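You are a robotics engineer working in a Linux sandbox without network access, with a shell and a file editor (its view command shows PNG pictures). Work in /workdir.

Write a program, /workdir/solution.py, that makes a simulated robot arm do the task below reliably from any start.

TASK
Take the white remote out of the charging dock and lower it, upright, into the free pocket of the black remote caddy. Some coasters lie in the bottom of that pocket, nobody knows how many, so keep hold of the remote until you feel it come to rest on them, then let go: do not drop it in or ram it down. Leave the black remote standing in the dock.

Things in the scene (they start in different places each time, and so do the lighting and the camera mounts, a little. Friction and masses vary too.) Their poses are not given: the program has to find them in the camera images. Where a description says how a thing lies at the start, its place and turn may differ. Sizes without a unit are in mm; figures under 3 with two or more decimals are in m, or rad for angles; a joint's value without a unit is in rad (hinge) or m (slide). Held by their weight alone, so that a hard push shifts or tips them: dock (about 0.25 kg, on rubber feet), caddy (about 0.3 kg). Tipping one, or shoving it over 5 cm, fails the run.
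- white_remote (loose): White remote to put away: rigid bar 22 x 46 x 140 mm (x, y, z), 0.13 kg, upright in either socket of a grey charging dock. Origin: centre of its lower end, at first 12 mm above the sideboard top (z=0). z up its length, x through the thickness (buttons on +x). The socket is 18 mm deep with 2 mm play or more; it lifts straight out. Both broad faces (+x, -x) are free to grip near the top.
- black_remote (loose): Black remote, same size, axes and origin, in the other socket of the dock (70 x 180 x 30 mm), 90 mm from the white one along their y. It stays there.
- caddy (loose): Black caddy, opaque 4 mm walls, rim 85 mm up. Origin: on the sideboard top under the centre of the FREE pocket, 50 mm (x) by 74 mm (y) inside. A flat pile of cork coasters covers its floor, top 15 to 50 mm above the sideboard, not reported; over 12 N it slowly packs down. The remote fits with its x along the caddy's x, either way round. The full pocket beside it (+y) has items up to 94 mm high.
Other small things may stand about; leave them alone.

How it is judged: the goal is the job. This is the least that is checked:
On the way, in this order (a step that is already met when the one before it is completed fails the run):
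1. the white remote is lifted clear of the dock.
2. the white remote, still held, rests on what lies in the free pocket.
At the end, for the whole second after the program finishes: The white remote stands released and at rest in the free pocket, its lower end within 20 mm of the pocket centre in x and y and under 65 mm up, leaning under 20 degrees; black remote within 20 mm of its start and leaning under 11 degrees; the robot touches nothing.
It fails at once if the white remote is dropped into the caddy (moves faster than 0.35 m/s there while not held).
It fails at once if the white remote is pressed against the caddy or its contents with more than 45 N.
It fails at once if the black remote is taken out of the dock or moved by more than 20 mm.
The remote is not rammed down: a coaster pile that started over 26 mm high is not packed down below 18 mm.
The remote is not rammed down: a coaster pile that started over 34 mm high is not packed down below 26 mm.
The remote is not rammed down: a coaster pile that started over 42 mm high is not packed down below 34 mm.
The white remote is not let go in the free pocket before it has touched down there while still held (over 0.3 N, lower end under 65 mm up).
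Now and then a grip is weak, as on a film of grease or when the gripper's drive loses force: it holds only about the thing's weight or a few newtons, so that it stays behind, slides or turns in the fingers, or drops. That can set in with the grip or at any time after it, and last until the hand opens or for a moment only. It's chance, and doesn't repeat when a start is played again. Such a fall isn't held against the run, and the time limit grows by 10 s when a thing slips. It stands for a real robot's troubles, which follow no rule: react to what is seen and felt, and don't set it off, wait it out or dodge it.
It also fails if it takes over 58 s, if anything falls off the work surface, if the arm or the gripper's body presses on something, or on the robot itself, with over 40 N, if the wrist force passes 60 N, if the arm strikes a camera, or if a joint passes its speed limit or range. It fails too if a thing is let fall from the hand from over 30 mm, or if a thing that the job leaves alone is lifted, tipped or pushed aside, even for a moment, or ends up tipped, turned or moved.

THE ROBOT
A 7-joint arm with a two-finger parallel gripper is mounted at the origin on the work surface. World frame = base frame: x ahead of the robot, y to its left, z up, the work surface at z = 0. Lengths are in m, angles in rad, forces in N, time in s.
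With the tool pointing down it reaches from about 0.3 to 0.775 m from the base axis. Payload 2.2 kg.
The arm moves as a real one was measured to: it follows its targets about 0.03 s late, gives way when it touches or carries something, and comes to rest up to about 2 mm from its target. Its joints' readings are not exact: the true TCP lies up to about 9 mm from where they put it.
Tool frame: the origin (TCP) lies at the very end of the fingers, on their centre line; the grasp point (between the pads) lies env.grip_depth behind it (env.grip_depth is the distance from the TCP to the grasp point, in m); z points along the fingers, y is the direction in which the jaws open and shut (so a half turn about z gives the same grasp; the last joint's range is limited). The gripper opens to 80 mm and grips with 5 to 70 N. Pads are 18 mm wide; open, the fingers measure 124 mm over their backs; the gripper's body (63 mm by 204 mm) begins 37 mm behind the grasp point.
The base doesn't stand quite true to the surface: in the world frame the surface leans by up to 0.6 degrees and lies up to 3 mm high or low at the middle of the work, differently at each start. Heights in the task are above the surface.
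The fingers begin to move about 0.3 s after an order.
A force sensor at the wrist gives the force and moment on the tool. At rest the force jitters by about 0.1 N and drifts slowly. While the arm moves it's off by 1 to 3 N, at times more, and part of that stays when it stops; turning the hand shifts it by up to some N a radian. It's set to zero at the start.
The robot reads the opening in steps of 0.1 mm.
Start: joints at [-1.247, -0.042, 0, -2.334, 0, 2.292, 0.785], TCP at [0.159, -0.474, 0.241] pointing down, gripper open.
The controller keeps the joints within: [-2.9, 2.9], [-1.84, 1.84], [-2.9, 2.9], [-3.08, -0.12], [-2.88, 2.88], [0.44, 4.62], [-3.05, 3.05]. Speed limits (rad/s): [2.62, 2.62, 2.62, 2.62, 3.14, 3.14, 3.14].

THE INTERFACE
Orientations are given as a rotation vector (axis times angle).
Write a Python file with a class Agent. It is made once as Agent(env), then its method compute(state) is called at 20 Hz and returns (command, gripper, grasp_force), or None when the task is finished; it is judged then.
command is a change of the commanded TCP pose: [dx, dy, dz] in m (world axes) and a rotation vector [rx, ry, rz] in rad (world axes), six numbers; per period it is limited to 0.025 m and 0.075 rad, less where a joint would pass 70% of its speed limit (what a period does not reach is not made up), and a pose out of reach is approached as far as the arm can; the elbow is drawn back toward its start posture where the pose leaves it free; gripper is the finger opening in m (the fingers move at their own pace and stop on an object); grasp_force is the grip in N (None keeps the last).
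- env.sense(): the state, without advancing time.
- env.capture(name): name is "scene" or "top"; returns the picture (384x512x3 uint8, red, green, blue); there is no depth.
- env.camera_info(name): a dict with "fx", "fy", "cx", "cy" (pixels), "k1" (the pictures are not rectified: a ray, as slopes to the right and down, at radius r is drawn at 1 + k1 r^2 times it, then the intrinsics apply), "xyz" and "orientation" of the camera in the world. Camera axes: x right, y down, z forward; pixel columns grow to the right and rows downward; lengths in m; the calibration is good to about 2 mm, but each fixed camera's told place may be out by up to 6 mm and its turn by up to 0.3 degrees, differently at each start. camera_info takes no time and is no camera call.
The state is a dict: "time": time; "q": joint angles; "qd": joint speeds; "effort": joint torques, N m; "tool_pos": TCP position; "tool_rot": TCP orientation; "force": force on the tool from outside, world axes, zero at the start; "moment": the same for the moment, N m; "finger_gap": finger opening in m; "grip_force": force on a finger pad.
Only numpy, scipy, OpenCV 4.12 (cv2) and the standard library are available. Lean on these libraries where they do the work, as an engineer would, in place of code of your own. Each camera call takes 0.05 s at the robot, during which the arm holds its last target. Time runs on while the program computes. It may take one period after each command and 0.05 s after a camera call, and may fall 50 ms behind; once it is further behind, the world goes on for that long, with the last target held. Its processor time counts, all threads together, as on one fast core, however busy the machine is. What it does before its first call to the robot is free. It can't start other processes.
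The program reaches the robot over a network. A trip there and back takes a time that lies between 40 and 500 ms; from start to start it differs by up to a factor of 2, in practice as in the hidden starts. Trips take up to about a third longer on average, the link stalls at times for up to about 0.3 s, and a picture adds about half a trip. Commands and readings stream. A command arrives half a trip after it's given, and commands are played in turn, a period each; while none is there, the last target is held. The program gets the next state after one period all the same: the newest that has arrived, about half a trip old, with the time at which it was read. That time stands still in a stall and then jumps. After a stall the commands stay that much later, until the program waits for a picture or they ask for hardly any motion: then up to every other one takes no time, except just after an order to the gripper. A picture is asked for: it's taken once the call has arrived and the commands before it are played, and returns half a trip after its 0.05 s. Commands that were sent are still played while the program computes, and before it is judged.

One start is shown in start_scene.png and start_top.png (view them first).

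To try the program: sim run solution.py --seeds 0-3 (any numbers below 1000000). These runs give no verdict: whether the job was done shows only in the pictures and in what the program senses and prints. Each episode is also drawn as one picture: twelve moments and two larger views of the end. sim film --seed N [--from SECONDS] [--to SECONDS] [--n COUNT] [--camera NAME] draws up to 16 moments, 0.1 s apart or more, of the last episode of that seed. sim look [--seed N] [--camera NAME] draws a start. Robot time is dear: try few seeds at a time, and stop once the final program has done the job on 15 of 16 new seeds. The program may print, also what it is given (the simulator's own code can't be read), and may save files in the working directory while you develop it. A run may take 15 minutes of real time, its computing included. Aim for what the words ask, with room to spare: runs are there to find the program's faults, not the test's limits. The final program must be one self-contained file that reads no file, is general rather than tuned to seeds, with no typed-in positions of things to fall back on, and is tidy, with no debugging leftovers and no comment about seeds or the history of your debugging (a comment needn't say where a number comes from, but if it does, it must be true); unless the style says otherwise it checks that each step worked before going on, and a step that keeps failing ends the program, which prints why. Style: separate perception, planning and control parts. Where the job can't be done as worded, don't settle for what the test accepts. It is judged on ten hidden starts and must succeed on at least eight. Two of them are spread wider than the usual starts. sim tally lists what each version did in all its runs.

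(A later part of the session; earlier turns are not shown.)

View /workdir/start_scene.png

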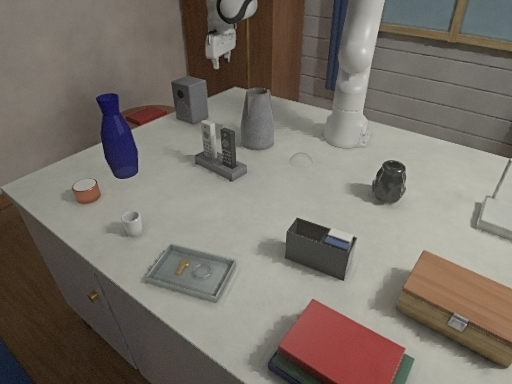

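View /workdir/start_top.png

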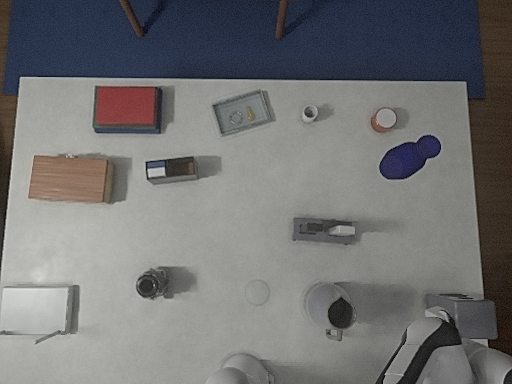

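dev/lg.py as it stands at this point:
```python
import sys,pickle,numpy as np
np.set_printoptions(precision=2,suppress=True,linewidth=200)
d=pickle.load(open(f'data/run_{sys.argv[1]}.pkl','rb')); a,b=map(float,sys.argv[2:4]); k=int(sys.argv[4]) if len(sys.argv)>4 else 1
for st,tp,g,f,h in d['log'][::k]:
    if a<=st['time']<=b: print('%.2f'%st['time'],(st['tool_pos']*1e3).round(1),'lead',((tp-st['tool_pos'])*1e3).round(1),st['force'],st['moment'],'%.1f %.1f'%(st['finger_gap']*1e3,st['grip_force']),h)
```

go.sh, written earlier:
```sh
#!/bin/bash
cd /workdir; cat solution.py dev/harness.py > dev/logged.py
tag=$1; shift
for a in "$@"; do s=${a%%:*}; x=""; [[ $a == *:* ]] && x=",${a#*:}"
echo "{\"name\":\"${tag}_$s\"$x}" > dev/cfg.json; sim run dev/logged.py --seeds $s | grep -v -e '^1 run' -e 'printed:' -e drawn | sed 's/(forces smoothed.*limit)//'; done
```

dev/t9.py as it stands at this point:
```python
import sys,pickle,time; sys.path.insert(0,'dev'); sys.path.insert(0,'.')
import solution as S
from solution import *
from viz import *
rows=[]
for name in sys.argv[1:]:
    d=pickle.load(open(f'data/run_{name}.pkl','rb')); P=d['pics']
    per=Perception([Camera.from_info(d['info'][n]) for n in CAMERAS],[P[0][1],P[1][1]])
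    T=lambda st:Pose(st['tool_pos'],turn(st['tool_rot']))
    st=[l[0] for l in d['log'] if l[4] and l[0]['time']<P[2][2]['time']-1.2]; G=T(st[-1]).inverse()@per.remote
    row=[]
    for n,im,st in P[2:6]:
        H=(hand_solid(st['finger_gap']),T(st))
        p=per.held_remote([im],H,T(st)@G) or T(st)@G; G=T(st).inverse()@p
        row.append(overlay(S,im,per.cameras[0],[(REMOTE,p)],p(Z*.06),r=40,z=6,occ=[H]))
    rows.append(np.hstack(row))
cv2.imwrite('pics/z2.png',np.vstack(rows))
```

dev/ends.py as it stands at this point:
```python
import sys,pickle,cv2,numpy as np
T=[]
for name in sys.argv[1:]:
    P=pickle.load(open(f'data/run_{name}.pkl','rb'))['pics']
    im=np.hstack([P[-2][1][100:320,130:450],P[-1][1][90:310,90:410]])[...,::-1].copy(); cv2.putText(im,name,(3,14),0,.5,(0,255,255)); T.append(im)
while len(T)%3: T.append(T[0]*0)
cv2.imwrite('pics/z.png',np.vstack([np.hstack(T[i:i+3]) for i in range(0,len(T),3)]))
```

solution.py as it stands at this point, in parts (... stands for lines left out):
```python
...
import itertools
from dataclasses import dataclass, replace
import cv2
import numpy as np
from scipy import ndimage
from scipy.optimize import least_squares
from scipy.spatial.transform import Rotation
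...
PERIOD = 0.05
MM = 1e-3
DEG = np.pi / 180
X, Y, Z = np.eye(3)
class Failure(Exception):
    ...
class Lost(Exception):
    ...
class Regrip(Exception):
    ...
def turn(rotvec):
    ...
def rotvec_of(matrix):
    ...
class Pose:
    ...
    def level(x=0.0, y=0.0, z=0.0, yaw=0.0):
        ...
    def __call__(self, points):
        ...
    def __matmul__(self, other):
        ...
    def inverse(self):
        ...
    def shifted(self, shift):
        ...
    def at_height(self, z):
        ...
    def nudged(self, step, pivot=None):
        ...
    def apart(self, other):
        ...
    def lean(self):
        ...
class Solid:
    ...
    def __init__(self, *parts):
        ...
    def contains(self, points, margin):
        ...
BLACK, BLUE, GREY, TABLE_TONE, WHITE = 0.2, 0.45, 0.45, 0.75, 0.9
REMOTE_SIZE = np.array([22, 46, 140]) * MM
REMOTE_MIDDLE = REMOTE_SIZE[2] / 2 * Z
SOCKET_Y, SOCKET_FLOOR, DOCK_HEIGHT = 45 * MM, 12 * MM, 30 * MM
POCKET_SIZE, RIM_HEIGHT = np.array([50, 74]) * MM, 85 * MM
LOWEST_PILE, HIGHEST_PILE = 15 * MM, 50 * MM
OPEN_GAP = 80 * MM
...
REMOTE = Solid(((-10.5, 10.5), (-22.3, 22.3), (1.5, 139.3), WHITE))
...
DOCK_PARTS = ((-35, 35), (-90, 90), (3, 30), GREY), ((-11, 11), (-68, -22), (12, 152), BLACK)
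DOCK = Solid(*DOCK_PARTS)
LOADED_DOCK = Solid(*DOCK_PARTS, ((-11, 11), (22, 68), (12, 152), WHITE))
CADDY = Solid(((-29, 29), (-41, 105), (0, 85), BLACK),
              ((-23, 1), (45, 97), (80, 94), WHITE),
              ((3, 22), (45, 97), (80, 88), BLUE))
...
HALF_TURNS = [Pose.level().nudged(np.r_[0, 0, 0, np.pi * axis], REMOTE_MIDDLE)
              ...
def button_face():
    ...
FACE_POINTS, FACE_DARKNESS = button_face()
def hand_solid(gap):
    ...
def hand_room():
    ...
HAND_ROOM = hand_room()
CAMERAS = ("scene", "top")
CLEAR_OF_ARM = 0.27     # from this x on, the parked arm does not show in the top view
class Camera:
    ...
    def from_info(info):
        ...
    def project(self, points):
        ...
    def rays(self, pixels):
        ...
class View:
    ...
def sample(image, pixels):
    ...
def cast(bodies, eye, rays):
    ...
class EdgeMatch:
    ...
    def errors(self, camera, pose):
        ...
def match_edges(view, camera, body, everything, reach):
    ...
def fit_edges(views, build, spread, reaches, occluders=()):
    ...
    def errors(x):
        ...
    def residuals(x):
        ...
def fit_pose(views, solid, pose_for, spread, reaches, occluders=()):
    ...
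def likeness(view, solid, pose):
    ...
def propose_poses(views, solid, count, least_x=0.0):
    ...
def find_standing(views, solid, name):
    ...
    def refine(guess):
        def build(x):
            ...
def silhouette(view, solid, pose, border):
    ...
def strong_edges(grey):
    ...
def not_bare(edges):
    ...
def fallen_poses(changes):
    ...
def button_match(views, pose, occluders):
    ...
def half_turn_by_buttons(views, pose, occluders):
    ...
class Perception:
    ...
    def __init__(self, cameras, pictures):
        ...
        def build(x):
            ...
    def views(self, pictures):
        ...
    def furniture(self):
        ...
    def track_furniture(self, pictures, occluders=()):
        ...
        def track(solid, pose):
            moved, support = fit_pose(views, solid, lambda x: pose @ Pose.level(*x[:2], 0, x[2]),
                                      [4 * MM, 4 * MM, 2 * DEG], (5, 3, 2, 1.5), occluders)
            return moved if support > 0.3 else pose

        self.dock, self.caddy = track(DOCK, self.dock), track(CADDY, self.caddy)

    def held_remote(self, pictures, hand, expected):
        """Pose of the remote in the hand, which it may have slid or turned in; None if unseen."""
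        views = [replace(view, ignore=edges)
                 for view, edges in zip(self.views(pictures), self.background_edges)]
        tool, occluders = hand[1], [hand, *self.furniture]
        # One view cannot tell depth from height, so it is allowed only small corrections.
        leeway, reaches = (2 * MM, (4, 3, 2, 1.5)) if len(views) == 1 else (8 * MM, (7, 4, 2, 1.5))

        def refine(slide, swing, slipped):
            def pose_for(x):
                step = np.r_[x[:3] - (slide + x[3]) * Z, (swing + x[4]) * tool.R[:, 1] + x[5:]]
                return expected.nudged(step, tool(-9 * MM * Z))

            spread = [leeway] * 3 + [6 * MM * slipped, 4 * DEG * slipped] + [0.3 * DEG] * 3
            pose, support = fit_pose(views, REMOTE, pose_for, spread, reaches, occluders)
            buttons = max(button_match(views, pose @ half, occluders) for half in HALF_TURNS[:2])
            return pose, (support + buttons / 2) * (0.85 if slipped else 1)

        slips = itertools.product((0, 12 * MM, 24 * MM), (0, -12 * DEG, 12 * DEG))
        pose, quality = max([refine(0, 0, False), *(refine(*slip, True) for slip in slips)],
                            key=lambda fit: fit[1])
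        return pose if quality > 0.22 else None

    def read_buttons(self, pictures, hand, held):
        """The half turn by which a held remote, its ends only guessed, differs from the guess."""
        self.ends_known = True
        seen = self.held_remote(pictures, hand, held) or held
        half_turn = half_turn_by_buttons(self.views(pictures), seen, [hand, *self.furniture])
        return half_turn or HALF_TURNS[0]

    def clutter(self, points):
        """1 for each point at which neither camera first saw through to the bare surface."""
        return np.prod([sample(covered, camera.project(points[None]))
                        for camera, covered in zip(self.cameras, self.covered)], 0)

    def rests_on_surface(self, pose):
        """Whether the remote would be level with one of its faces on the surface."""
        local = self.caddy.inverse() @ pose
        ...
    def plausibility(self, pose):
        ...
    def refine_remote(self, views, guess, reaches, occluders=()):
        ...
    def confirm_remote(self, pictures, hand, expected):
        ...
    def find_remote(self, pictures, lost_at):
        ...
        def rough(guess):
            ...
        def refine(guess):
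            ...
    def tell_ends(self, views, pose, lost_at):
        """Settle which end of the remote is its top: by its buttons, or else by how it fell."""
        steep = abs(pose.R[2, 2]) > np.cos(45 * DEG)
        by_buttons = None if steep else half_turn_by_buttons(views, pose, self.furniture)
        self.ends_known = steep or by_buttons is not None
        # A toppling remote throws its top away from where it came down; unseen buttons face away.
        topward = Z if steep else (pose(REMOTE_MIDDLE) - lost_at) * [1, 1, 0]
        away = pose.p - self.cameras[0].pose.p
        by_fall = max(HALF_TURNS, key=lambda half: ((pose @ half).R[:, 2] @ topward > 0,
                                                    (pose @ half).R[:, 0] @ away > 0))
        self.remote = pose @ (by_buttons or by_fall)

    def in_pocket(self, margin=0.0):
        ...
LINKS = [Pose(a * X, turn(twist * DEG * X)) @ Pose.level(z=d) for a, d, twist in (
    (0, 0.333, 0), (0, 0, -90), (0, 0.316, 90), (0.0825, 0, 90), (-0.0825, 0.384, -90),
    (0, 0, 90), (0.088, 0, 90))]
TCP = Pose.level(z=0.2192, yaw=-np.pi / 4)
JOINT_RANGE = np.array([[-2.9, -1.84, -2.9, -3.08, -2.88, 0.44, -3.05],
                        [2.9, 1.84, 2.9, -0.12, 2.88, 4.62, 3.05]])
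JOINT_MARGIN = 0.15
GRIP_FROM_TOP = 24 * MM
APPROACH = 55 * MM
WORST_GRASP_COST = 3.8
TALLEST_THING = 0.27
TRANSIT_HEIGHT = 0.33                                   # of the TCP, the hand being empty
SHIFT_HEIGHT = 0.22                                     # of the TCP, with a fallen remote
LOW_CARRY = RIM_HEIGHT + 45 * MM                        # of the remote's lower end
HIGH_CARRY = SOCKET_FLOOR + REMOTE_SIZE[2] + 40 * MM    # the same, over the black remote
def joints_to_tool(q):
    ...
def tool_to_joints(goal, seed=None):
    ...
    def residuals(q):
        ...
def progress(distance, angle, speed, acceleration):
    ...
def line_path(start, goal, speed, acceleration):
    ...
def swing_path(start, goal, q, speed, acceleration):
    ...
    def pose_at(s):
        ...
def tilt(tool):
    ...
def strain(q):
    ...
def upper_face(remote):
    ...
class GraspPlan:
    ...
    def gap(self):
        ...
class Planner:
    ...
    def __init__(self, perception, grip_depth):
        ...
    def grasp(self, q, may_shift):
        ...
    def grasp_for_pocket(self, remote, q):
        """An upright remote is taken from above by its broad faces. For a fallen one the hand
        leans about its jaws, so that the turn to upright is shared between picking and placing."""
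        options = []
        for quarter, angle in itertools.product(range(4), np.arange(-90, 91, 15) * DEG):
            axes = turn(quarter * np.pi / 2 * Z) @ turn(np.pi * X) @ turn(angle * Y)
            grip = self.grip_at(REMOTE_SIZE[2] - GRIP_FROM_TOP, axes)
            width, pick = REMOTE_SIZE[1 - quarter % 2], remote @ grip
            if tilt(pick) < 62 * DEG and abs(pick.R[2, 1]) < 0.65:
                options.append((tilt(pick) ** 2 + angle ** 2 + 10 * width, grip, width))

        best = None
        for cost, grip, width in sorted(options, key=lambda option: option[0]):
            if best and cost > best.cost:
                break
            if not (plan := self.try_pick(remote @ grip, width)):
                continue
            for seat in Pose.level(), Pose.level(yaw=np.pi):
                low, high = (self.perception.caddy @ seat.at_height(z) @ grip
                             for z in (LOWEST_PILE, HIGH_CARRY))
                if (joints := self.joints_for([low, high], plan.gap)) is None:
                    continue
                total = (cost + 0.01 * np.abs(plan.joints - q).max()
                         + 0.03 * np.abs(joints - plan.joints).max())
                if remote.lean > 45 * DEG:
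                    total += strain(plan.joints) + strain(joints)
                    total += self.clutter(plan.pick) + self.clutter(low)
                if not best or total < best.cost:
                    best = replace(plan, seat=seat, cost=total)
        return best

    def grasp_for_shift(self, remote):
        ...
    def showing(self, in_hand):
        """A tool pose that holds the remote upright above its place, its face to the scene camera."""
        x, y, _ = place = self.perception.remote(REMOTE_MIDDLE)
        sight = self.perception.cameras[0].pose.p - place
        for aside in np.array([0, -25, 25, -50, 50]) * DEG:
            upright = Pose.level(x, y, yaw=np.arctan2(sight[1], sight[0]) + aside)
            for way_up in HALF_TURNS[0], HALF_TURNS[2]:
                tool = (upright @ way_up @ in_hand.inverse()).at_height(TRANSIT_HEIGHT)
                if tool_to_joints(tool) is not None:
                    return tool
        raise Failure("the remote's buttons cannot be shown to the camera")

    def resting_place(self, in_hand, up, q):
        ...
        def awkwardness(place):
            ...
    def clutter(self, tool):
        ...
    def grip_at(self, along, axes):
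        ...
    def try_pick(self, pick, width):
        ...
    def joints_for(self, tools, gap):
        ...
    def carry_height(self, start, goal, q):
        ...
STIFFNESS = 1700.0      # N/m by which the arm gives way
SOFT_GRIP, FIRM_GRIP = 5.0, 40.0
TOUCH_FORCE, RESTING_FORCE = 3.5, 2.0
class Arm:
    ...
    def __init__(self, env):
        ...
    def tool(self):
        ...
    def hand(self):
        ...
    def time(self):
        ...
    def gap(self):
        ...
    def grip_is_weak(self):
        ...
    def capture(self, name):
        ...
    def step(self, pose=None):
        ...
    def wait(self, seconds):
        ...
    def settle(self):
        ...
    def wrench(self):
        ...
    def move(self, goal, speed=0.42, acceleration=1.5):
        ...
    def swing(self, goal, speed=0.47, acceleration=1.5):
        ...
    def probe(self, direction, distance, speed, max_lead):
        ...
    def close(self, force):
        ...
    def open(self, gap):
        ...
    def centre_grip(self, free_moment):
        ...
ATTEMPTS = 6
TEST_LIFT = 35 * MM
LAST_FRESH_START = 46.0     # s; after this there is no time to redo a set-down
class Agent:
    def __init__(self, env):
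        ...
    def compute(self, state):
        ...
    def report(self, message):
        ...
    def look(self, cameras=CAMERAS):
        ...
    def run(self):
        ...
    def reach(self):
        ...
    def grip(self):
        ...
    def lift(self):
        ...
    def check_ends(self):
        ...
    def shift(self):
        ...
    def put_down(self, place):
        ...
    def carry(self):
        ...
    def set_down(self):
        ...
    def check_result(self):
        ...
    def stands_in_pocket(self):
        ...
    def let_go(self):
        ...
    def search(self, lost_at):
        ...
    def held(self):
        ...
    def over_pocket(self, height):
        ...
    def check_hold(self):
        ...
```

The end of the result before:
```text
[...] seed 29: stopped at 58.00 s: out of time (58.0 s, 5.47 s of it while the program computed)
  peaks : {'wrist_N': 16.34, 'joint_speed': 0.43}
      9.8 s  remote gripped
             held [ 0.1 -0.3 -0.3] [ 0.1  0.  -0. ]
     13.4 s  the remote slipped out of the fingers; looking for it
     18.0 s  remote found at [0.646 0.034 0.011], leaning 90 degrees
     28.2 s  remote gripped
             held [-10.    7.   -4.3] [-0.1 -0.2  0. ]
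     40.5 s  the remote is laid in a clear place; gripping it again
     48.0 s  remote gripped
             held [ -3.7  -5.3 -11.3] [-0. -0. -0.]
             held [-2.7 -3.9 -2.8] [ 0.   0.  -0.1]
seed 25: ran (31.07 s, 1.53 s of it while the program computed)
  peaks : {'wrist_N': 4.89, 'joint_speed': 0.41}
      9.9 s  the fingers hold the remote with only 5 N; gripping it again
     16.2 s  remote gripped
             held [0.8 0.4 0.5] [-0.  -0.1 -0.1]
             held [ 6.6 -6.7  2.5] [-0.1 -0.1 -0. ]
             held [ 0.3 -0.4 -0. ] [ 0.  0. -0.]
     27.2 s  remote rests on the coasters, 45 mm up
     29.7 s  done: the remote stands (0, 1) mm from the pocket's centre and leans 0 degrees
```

```bash
cd /workdir; cat >> dev/harness.py <<'E'
_cr=_Base.check_result
def _check(s):
    yield from _cr(s)
    if s._cfg.get('verify') and s.arm.time<48:
        per=s.perception; P=s.env.pics; first=Perception([Camera.from_info(s.env.camera_info(n)) for n in CAMERAS],[P[0][1],P[1][1]])
        yield from s.search(per.remote.p)
        r=per.caddy.inverse()@per.remote; d=first.dock.inverse()@per.dock; c=first.caddy.inverse()@per.caddy
        print('         VERIFY foot',(r.p*1e3).round(1),'lean %.1f yaw %.1f'%(r.lean/DEG,np.arctan(r.R[1,0]/r.R[0,0])/DEG),'black moved',((d(-SOCKET_Y*Y)+SOCKET_Y*Y)*1e3).round(1)[:2],'caddy',(c.p*1e3).round(1)[:2])
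_Base.check_result=_check
E
dev/go.sh f $(for s in $(seq 100 111); do echo "$s:\"verify\":1"; done) | grep -v 'found at'
```

```text
seed 100: ran (29.59 s, 3.53 s of it while the program computed)
  peaks : {'wrist_N': 8.51, 'joint_speed': 0.33}
      9.1 s  remote gripped
             held [-2.1  1.4  0.5] [ 0.  -0.1  0. ]
             held [  2.8 -18.4   5.3] [-6.8  0.   0. ]
             held [ 0.7 -1.4  0.2] [ 0.1  0.  -0. ]
     20.6 s  remote rests on the coasters, 38 mm up
     23.0 s  done: the remote stands (-0, 4) mm from the pocket's centre and leans 1 degrees
             VERIFY foot [-6.7  1.  19.8] lean 1.8 yaw -0.9 black moved [0.1 0.3] caddy [ 0.  -3.1]
seed 101: ran (29.68 s, 3.61 s of it while the program computed)
  peaks : {'wrist_N': 5.01, 'joint_speed': 0.4}
      8.6 s  remote gripped
             held [-0.5 -0.1  0.8] [-0. -0.  0.]
             held [ 1.2  0.1 -1.2] [ 0.  -0.1 -0. ]
             held [-0.3  0.2  0.3] [0. 0. 0.]
     20.6 s  remote rests on the coasters, 30 mm up
     23.0 s  done: the remote stands (2, -2) mm from the pocket's centre and leans 1 degrees
             VERIFY foot [ 1.7 -2.4 28.4] lean 1.7 yaw 0.1 black moved [0.4 0.4] caddy [ 0.1 -2.7]
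seed 102: ran (34.16 s, 3.65 s of it while the program computed)
  peaks : {'wrist_N': 5.82, 'joint_speed': 0.39}
     10.1 s  remote gripped
             held [-0.5 -0.4  0.5] [ 0.  0. -0.]
             held [-1.6  0.8  0.7] [ 0.1  0.1 -0. ]
             held [-0.3  0.3 -0.5] [ 0.1  0.1 -0. ]
     24.1 s  remote rests on the coasters, 22 mm up
     26.7 s  done: the remote stands (-2, 0) mm from the pocket's centre and leans 1 degrees
             VERIFY foot [-3.1 -0.9 21.1] lean 0.1 yaw 0.2 black moved [-0.1 -0. ] caddy [-0.  -2.5]
seed 103: ran (34.87 s, 3.6 s of it while the program computed)
  peaks : {'wrist_N': 6.14, 'joint_speed': 0.4}
      9.1 s  remote gripped
             held [ 1.4 -0.9  1.7] [ 0. -0.  0.]
             held [-2.7  4.7 -1.6] [ 0.3  0.1 -0. ]
             held [0.1 0.7 0.2] [ 0.  0. -0.]
     25.6 s  remote rests on the coasters, 18 mm up
     28.1 s  done: the remote stands (1, -2) mm from the pocket's centre and leans 0 degrees
             VERIFY foot [-0.9 -4.2 17.5] lean 1.6 yaw -1.2 black moved [0.2 0.2] caddy [-0.  -2.1]
seed 104: ran (30.23 s, 3.52 s of it while the program computed)
  peaks : {'wrist_N': 4.6, 'joint_speed': 0.39}
      8.6 s  remote gripped
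             held [ 1.4 -0.6  0.4] [-0. -0. -0.]
             held [ 4.1 -1.2  3. ] [-0.  -0.1 -0. ]
             held [0.4 0.2 0.6] [-0. -0. -0.]
     20.8 s  remote rests on the coasters, 25 mm up
     23.3 s  done: the remote stands (1, 0) mm from the pocket's centre and leans 0 degrees
             VERIFY foot [-0.3 -1.3 24.8] lean 0.1 yaw -1.1 black moved [0.  0.5] caddy [ 0.1 -1.6]
seed 105: ran (31.73 s, 3.55 s of it while the program computed)
  peaks : {'wrist_N': 5.2, 'joint_speed': 0.34}
      9.2 s  remote gripped
             held [-0.4 -0.6  0.5] [ 0.   0.1 -0. ]
             held [-2.7  1.1  2.1] [0.1 0.1 0. ]
             held [-1.   0.6  0. ] [ 0.1  0.1 -0. ]
     22.2 s  remote rests on the coasters, 34 mm up
     24.7 s  done: the remote stands (-1, 2) mm from the pocket's centre and leans 0 degrees
             VERIFY foot [-0.8 -0.8 32.2] lean 1.1 yaw -0.9 black moved [-0.1  0.4] caddy [ 0.4 -3.3]
seed 106: ran (33.57 s, 3.52 s of it while the program computed)
  peaks : {'wrist_N': 7.58, 'joint_speed': 0.34}
     10.9 s  remote gripped
             held [-0.5 -0.5  1. ] [-0. -0.  0.]
             held [-0.7  0.8 -0.4] [ 0.  0. -0.]
             held [-0.3 -0.1  0. ] [ 0.  0. -0.]
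     24.3 s  remote rests on the coasters, 29 mm up
     26.8 s  done: the remote stands (1, -2) mm from the pocket's centre and leans 0 degrees
             VERIFY foot [ 3.3  0.6 29.9] lean 0.6 yaw 0.2 black moved [ 0.3 -0.1] caddy [ 0.1 -3.2]
seed 107: ran (32.8 s, 3.52 s of it while the program computed)
  peaks : {'wrist_N': 8.4, 'joint_speed': 0.38}
     10.2 s  remote gripped
             held [ 0.6 -0.   0.4] [-0.1 -0.  -0. ]
             held [ 1.1 -6.3  4. ] [-2.  0. -0.]
             held [ 0.3 -0.2 -0. ] [ 0.1  0.  -0. ]
     23.0 s  remote rests on the coasters, 28 mm up
     25.5 s  done: the remote stands (0, -0) mm from the pocket's centre and leans 0 degrees
             VERIFY foot [-4.7 -3.1 25.1] lean 0.4 yaw 0.0 black moved [ 0. -0.] caddy [ 0.4 -2.1]
seed 108: ran (32.59 s, 3.62 s of it while the program computed)
  peaks : {'wrist_N': 3.97, 'joint_speed': 0.32}
      9.2 s  remote gripped
             held [ 1.5 -1.4  0.4] [ 0. -0. -0.]
             held [ 3.7 -2.7  2.6] [ 0. -0. -0.]
             held [ 0.8 -0.6  0.3] [ 0.  0. -0.]
     22.6 s  remote rests on the coasters, 24 mm up
     25.2 s  done: the remote stands (0, -0) mm from the pocket's centre and leans 0 degrees
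             VERIFY foot [-4.2 -2.7 24.2] lean 1.4 yaw -0.9 black moved [ 0.1 -0. ] caddy [-0.1 -2.1]
seed 109: ran (33.49 s, 3.51 s of it while the program computed)
  peaks : {'wrist_N': 6.21, 'joint_speed': 0.4}
      8.9 s  remote gripped
             held [ 2.  -0.5  1. ] [ 0.  0. -0.]
             held [-2.2  0.8 -2.1] [ 0.1  0.1 -0. ]
             held [-0.4 -0.  -0.7] [ 0.1  0.1 -0. ]
     23.9 s  remote rests on the coasters, 19 mm up
     26.4 s  done: the remote stands (0, -0) mm from the pocket's centre and leans 1 degrees
             VERIFY foot [ 1.9 -2.5 19.4] lean 1.5 yaw 0.5 black moved [-0.   0.2] caddy [-0.2 -1.7]
seed 110: ran (28.69 s, 3.49 s of it while the program computed)
  peaks : {'wrist_N': 5.46, 'joint_speed': 0.37}
      8.3 s  remote gripped
             held [ 2.3 -2.1  1.3] [ 0.  0. -0.]
             held [-3.1  4.  -2.2] [ 0.3  0.2 -0. ]
             held [-0.5  0.9 -0.4] [ 0.1  0.  -0. ]
     19.7 s  remote rests on the coasters, 41 mm up
     22.2 s  done: the remote stands (1, -3) mm from the pocket's centre and leans 1 degrees
             VERIFY foot [-0.4 -4.4 39.7] lean 1.4 yaw -0.9 black moved [-0.1  0.3] caddy [-0.2 -4.1]
seed 111: ran (31.63 s, 3.38 s of it while the program computed)
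  peaks : {'wrist_N': 5.01, 'joint_speed': 0.4}
      9.8 s  remote gripped
             held [-0.9  0.4  0.4] [-0.  0. -0.]
             held [-1.5 10.3  3.8] [4.5 0.  0. ]
             held [ 0.4 -1.  -0. ] [-0. -0.  0.]
     21.9 s  remote rests on the coasters, 41 mm up
     24.4 s  done: the remote stands (-1, -3) mm from the pocket's centre and leans 1 degrees
             VERIFY foot [-8.1 -6.  37.2] lean 1.2 yaw -0.1 black moved [-0.1 -0.3] caddy [ 0.5 -3.5]
```

```bash
cd /workdir; sed -i 's/P\[2:6\]/P[2:5]/; s/    rows.append(np.hstack(row))/    per.find_remote([P[-2][1],P[-1][1]],per.caddy.p); row+=[overlay(S,P[k-2][1],per.cameras[k],[(REMOTE,per.remote)],per.caddy(Z*.11),r=40,z=6,occ=per.furniture) for k in (0,1)]\n    rows.append(np.hstack(row))/' dev/t9.py; python3 dev/t9.py f_100 f_107 f_111; python3 dev/lg.py f_100 9 15 4
```

View /workdir/pics/z2.png

```text
9.00 [568.5 146.  116.8] lead [0.2 0.8 0.6] [1.52 4.64 0.27] [0.07 0.04 0.02] 22.0 38.9 True
9.19 [568.5 146.  116.8] lead [0.2 0.8 4.5] [1.38 4.67 0.19] [0.07 0.05 0.02] 22.0 38.9 True
9.39 [568.8 146.  117.6] lead [-0.1  0.8 17.2] [ 1.53  4.75 -1.94] [0.05 0.05 0.02] 22.0 38.9 True
9.60 [569.2 146.1 130.6] lead [-0.5  0.7 17.9] [ 2.03  4.91 -1.84] [0.05 0.02 0.01] 22.0 38.9 True
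9.80 [568.5 145.9 146.8] lead [0.2 0.9 5.6] [ 1.37  4.94 -0.94] [0.04 0.03 0.01] 22.0 38.9 True
10.00 [568.4 145.9 151.4] lead [0.2 0.9 2.3] [ 1.52  4.6  -1.05] [0.04 0.02 0.02] 22.0 38.9 True
10.62 [568.8 145.9 154.5] lead [-0.2  0.9 17.3] [ 1.49  5.08 -3.1 ] [0.05 0.03 0.02] 22.0 38.9 True
10.82 [569.3 146.  182.7] lead [-0.7  0.8 25.4] [ 1.58  4.5  -1.12] [0.06 0.01 0.02] 22.0 38.9 True
11.02 [568.7 145.9 220.4] lead [ 0.   0.9 11. ] [1.43 4.69 0.59] [0.05 0.02 0.02] 22.0 38.9 True
11.22 [568.5 145.8 234.1] lead [ 2.2 -1.5  1.1] [ 1.49  4.9  -1.03] [0.05 0.03 0.02] 22.0 38.9 True
11.43 [572.5 139.2 234.5] lead [10.4 -9.9  0.8] [ 1.17  5.13 -1.  ] [0.11 0.09 0.05] 22.0 38.9 True
11.62 [588.1 119.3 234.1] lead [ 15.6 -19.1   1.1] [ 0.92  5.42 -0.55] [0.16 0.06 0.04] 22.0 38.9 True
11.82 [610.5  85.4 234. ] lead [ 13.8 -19.2   1.3] [ 1.85  4.25 -1.16] [0.06 0.   0.03] 22.0 38.9 True
12.03 [630.8  50.  234. ] lead [ 11.6 -19.9   1.3] [ 2.31  4.23 -1.78] [0.12 0.01 0.02] 22.0 38.9 True
12.22 [647.1  14.2 233.9] lead [ 10.6 -22.2   1.3] [ 1.85  2.69 -0.47] [ 0.09 -0.    0.02] 22.0 38.9 True
12.43 [661.9 -25.7 233.9] lead [  8.3 -21.9   1.3] [ 1.94  1.6  -0.76] [-0.   -0.04 -0.1 ] 22.0 38.9 True
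12.62 [672.7 -63.7 234. ] lead [  7.  -24.9   1.3] [ 1.77  3.4  -1.49] [ 0.12 -0.02  0.02] 22.0 38.9 True
12.82 [ 680.7 -104.4  233.8] lead [  5.2 -26.5   1.4] [-0.13  0.92 -2.03] [ 0.07 -0.02  0.02] 22.0 38.9 True
13.02 [ 685.8 -145.4  233.8] lead [  2.5 -16.5   1.4] [ 0.33  0.09 -1.27] [-0.02 -0.03  0.01] 22.0 38.9 True
13.22 [ 687.7 -170.5  233.8] lead [ 1.1 -3.5  1.4] [-0.12 -0.53 -1.55] [-0.05 -0.01 -0.02] 22.0 38.9 True
13.43 [ 688.7 -174.9  234. ] lead [0.1 0.9 1.3] [-0.26  0.07 -1.02] [0.01 0.   0.  ] 22.0 38.9 True
13.93 [ 689.2 -174.4  233.5] lead [-0.7  0.8 -1.2] [ 0.37  0.25 -1.18] [ 0.04 -0.02 -0.  ] 22.0 38.9 True
14.09 [ 688.  -172.9  230.7] lead [ -1.8   1.5 -15.8] [0.52 0.34 0.06] [-0.   -0.04  0.  ] 22.0 38.9 True
14.33 [ 685.5 -171.   216.2] lead [ -1.    1.4 -14.8] [-0.17  0.37 -0.17] [ 0.   -0.08 -0.  ] 22.0 38.9 True
14.53 [ 683.6 -171.5  197.3] lead [0.7 2.1 3.1] [-0.14 -0.71 -2.77] [-0.23 -0.06 -0.  ] 22.0 38.9 True
14.72 [ 685.1 -169.5  199.2] lead [-0.8  0.   1.1] [ 0.18  0.36 -0.91] [-0.13 -0.1  -0.  ] 22.0 38.9 True
```

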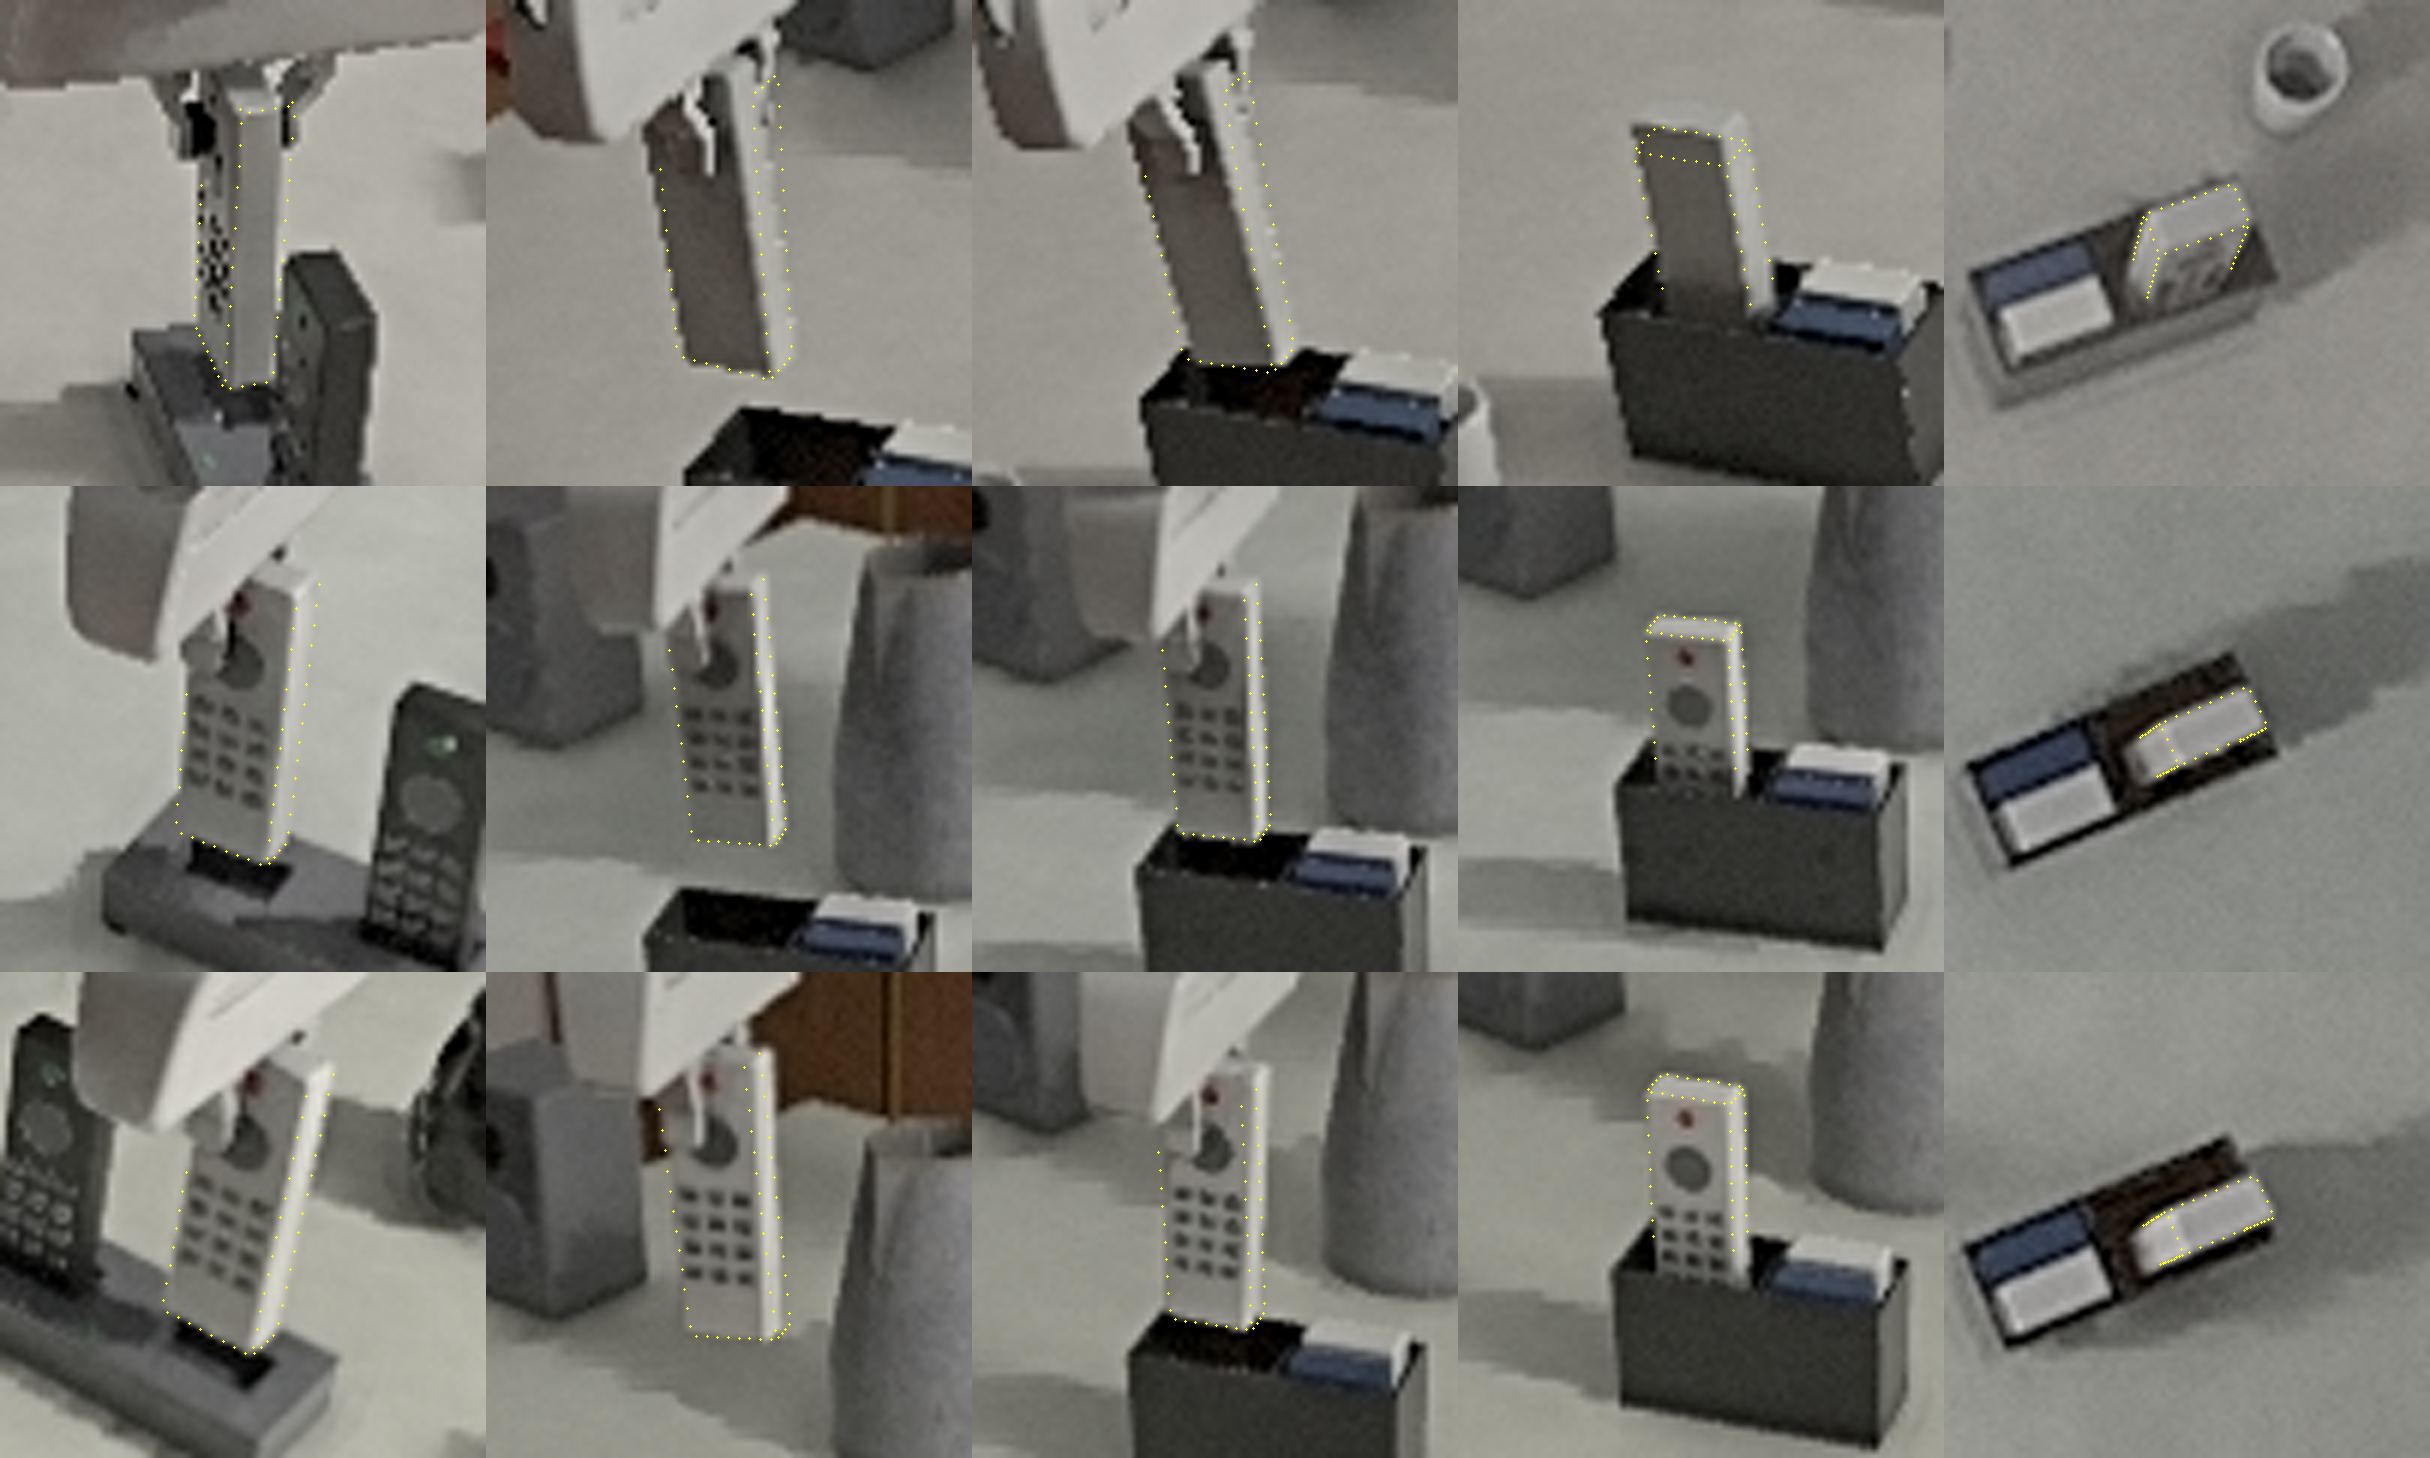

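```bash
cd /workdir; python3 - <<'E'
p='solution.py'; s=open(p).read()
def rep(a,b):
    global s
    assert s.count(a)==1,(s.count(a),a); s=s.replace(a,b)
def between(a,b,new):
    global s
    i=s.index(a); j=s.index(b,i); s=s[:i]+new+s[j:]
between("    def held_remote","    def read_buttons",'''    def held_remote(self, pictures, hand, expected):
        """Pose of the remote in the hand, which it may have slid or turned in; None if unseen."""
        views = [replace(view, ignore=edges)
                 for view, edges in zip(self.views(pictures), self.background_edges)]
        tool, occluders = hand[1], [hand, *self.furniture]
        across, toward = np.cross(Z, self.sight(expected.p)), self.sight(expected.p)
        # One view cannot tell depth from height; the arm's readings err least in height.
        leeway = np.array([4, 4, 1.7] if len(views) == 1 else [9, 9, 9]) * MM

        def refine(shift, slide=0.0, swing=0.0, slipped=False):
            def pose_for(x):
                step = np.r_[shift + x[:3] - (slide + x[3]) * Z,
                             (swing + x[4]) * tool.R[:, 1] + x[5:]]
                return expected.nudged(step, tool(-9 * MM * Z))

            spread = [*leeway, 6 * MM * slipped, 4 * DEG * slipped] + [0.3 * DEG] * 3
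            pose, support = fit_pose(views, REMOTE, pose_for, spread, (4, 2.5, 1.5), occluders)
            buttons = max(button_match(views, pose @ half, occluders) for half in HALF_TURNS[:2])
            doubt = (0.8 if slipped else 1) * (1 - 4 * np.linalg.norm(shift))
            return pose, (support + buttons / 2) * doubt

        shifts = [(a * across + b * toward) * 2 * leeway[0] for a in (-1, 0, 1) for b in (-1, 0, 1)]
        slips = itertools.product((0, 12 * MM, 24 * MM), (0, -12 * DEG, 12 * DEG))
        fits = [*map(refine, shifts), *(refine(np.zeros(3), *slip, True) for slip in slips)]
        pose, quality = max(fits, key=lambda fit: fit[1])
        return pose if quality > 0.22 else None

    def sight(self, point):
        """Level unit vector from the point toward the scene camera."""
        direction = (self.cameras[0].pose.p - point) * [1, 1, 0]
        return direction / np.linalg.norm(direction)

''')
rep('''        sight = self.perception.cameras[0].pose.p - place
''','''        sight = self.perception.sight(place)
''')
rep('''        away = pose.p - self.cameras[0].pose.p
''','''        away = pose.p - self.cameras[0].pose.p
''')
rep('''                total = (cost + 0.01 * np.abs(plan.joints - q).max()
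                         + 0.03 * np.abs(joints - plan.joints).max())
''','''                total = (cost + 0.01 * np.abs(plan.joints - q).max()
                         + 0.02 * np.abs(joints - plan.joints).max() + 0.1 * low.apart(plan.pick)[1])
''')
rep("if best and cost > best.cost:","if best and cost > best.cost - 0.1:")
open(p,'w').write(s)
E
cat > dev/t15.py <<'E'
import sys,pickle,time; sys.path.insert(0,'dev'); sys.path.insert(0,'.')
from solution import *
np.set_printoptions(precision=1,suppress=True,linewidth=200)
E=[];E0=[]
for name in sys.argv[1:]:
    d=pickle.load(open(f'data/run_{name}.pkl','rb')); P=d['pics']
    per=Perception([Camera.from_info(d['info'][n]) for n in CAMERAS],[P[0][1],P[1][1]])
    T=lambda st:Pose(st['tool_pos'],turn(st['tool_rot']))
    st=[l[0] for l in d['log'] if l[4] and l[0]['time']<P[2][2]['time']-1.2]; G=G0=T(st[-1]).inverse()@per.remote
    print(name,end=' '); t=time.process_time()
    for n,im,st in P[2:5]:
        H=(hand_solid(st['finger_gap']),T(st)); e=T(st)@G
        p=per.held_remote([im],H,e) or e; G=T(st).inverse()@p; per.track_furniture([im],[H,(REMOTE,p)])
        print((e.inverse()@p).p*1e3,'%.1f'%(e.apart(p)[1]/DEG),end=' ')
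    t=time.process_time()-t
    last=T([l[0] for l in d['log'] if l[4]][-1]); c=per.caddy
    per.find_remote([P[-2][1],P[-1][1]],c.p)
    top=lambda p:p(.07*Z)
    err=(c.inverse()(top(last@G))-per.caddy.inverse()(top(per.remote)))*1e3; e0=(c.inverse()(top(last@G0))-per.caddy.inverse()(top(per.remote)))*1e3
    print('ERR',err,'blind',e0,'%.2f'%t); E.append(err); E0.append(e0)
for e in E,E0: print(np.mean(e,0),np.std(e,0))
E
OMP_NUM_THREADS=1 python3 dev/t15.py f_{100..111} a_{2..7} b_20
```

```text
f_100 [-2.2  2.3  0.1] 0.2 [ -2.6 -18.2   1.1] 0.1 [ 0.1 -0.5  0. ] 0.0 ERR [-1.3 -7.4 13.6] blind [ 3.7  8.9 14.2] 0.60
f_101 [-0.7 -0.8  0.6] 0.0 [ 2.   1.1 -0.6] 0.1 [-0.6 -0.   0.2] 0.0 ERR [0.2 1.1 1.7] blind [-0.4  0.8  1.5] 0.62
f_102 [-1.1 -1.   0.2] 0.0 [-2.3  0.3  0.2] 0.2 [-0.2  0.3 -0.4] 0.1 ERR [ 1.4 -0.6 -0.3] blind [ 4.7  0.1 -0.2] 0.62
f_103 [ 3.1 -0.5  0.8] 0.0 [-4.2  4.6 -0.8] 0.3 [0.6 0.8 0.1] 0.1 ERR [0.1 1.3 0.1] blind [-0.4  5.7  0.1] 0.61
f_104 [1.8 0.1 0.2] 0.0 [6.1 0.9 1.5] 0.1 [1.  1.2 0.4] 0.1 ERR [-2.9 -2.4 -1.7] blind [ 5.9 -0.1 -3.8] 0.58
f_105 [-1.  -1.2  0.1] 0.1 [-4.1 -0.3  1.1] 0.1 [-0.9  0.5 -0.2] 0.1 ERR [-0.4 -1.9  0.1] blind [ 5.4 -0.7 -0.9] 0.59
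f_106 [-1.  -1.1  0.5] 0.1 [-0.7  1.  -0.4] 0.0 [-1.3 -0.8  0.1] 0.1 ERR [-3.9 -2.9 -1.5] blind [-1.  -2.  -1.7] 0.58
f_107 [1.3 0.3 0.1] 0.1 [ 4.8 -3.4  0.9] 0.1 [ 0.5  0.1 -0. ] 0.1 ERR [ 0.1  1.5 -0.4] blind [ 6.5 -1.1 -1.3] 0.58
f_108 [ 8.2  2.3 -0.1] 0.0 [ 2.6 -2.7  0.3] 0.1 [1.  0.1 0.3] 0.0 ERR [-3.7 -3.  -2.6] blind [ 8.2 -3.3 -3.1] 0.57
f_109 [3.1 0.5 0.5] 0.1 [-4.  -0.5 -1. ] 0.2 [-0.7 -0.2 -0.4] 0.1 ERR [0.1 1.  0.5] blind [-1.3  0.6  1.3] 0.57
f_110 [9.2 2.3 0.2] 0.1 [-8.6  0.6 -2.2] 0.3 [ 1.1  1.1 -1.5] 0.2 ERR [-2.4  1.  -0.7] blind [-0.3  4.5  2.9] 0.55
f_111 [-1.6  0.1  0.1] 0.0 [-6.4  3.9  1.4] 0.1 [ 0.2  0.1 -0. ] 0.0 ERR [1.7 4.1 1. ] blind [ 9.5 -0.1 -0.1] 0.55
a_2 [-0.  -1.3  0.1] 0.1 [-3.3  0.6  0.3] 0.0 [-0.4 -0.3  0. ] 0.1 ERR [ 1.8  1.  -0.7] blind [ 5.3  2.  -1.2] 0.56
a_3 [ 3.5 -2.   0.5] 0.0 [-5.6  2.9 -0.7] 0.3 [-0.5 -0.1 -0.2] 0.1 ERR [1.  0.3 0. ] blind [-1.1  0.6  0.4] 0.56
a_4 [ 0.5 -1.5  0.3] 0.1 [-5.1 -1.   0.5] 0.2 [ 0.3  1.2 -0.5] 0.1 ERR [0.5 1.1 2. ] blind [4.4 2.6 1.6] 0.55
a_5 [3.  0.3 0.7] 0.1 [-5.8  0.6 -1.2] 0.1 [-0.5 -0.3 -0.4] 0.1 ERR [-0.8  1.4  1. ] blind [-3.8  1.9  1.9] 0.53
a_6 [-1.2 -0.9 -0.1] 0.1 [-6.1 -2.7  1.8] 0.2 [ 0.3  0.7 -0.2] 0.1 ERR [-1.6  0.5 -1.9] blind [ 5.1  3.6 -3.5] 0.54
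a_7 [3.2 0.6 0.6] 0.0 [-2.1 -2.3 -1.6] 0.1 [-0.2 -0.7 -0.3] 0.0 ERR [4.2 2.6 1.9] blind [5.1 0.3 3.3] 0.52
b_20 [  0.4   2.  -21.9] 0.4 [-14.9  -8.   -1.9] 0.1 [ 0.3  0.3 -0.1] 0.1 ERR [15.5  1.3 10.5] blind [ 1.2 -6.3 34. ] 0.57
[0.5 0.  1.2] [4.  2.5 4. ]
[3.  0.9 2.4] [3.6 3.3 8.3]
```

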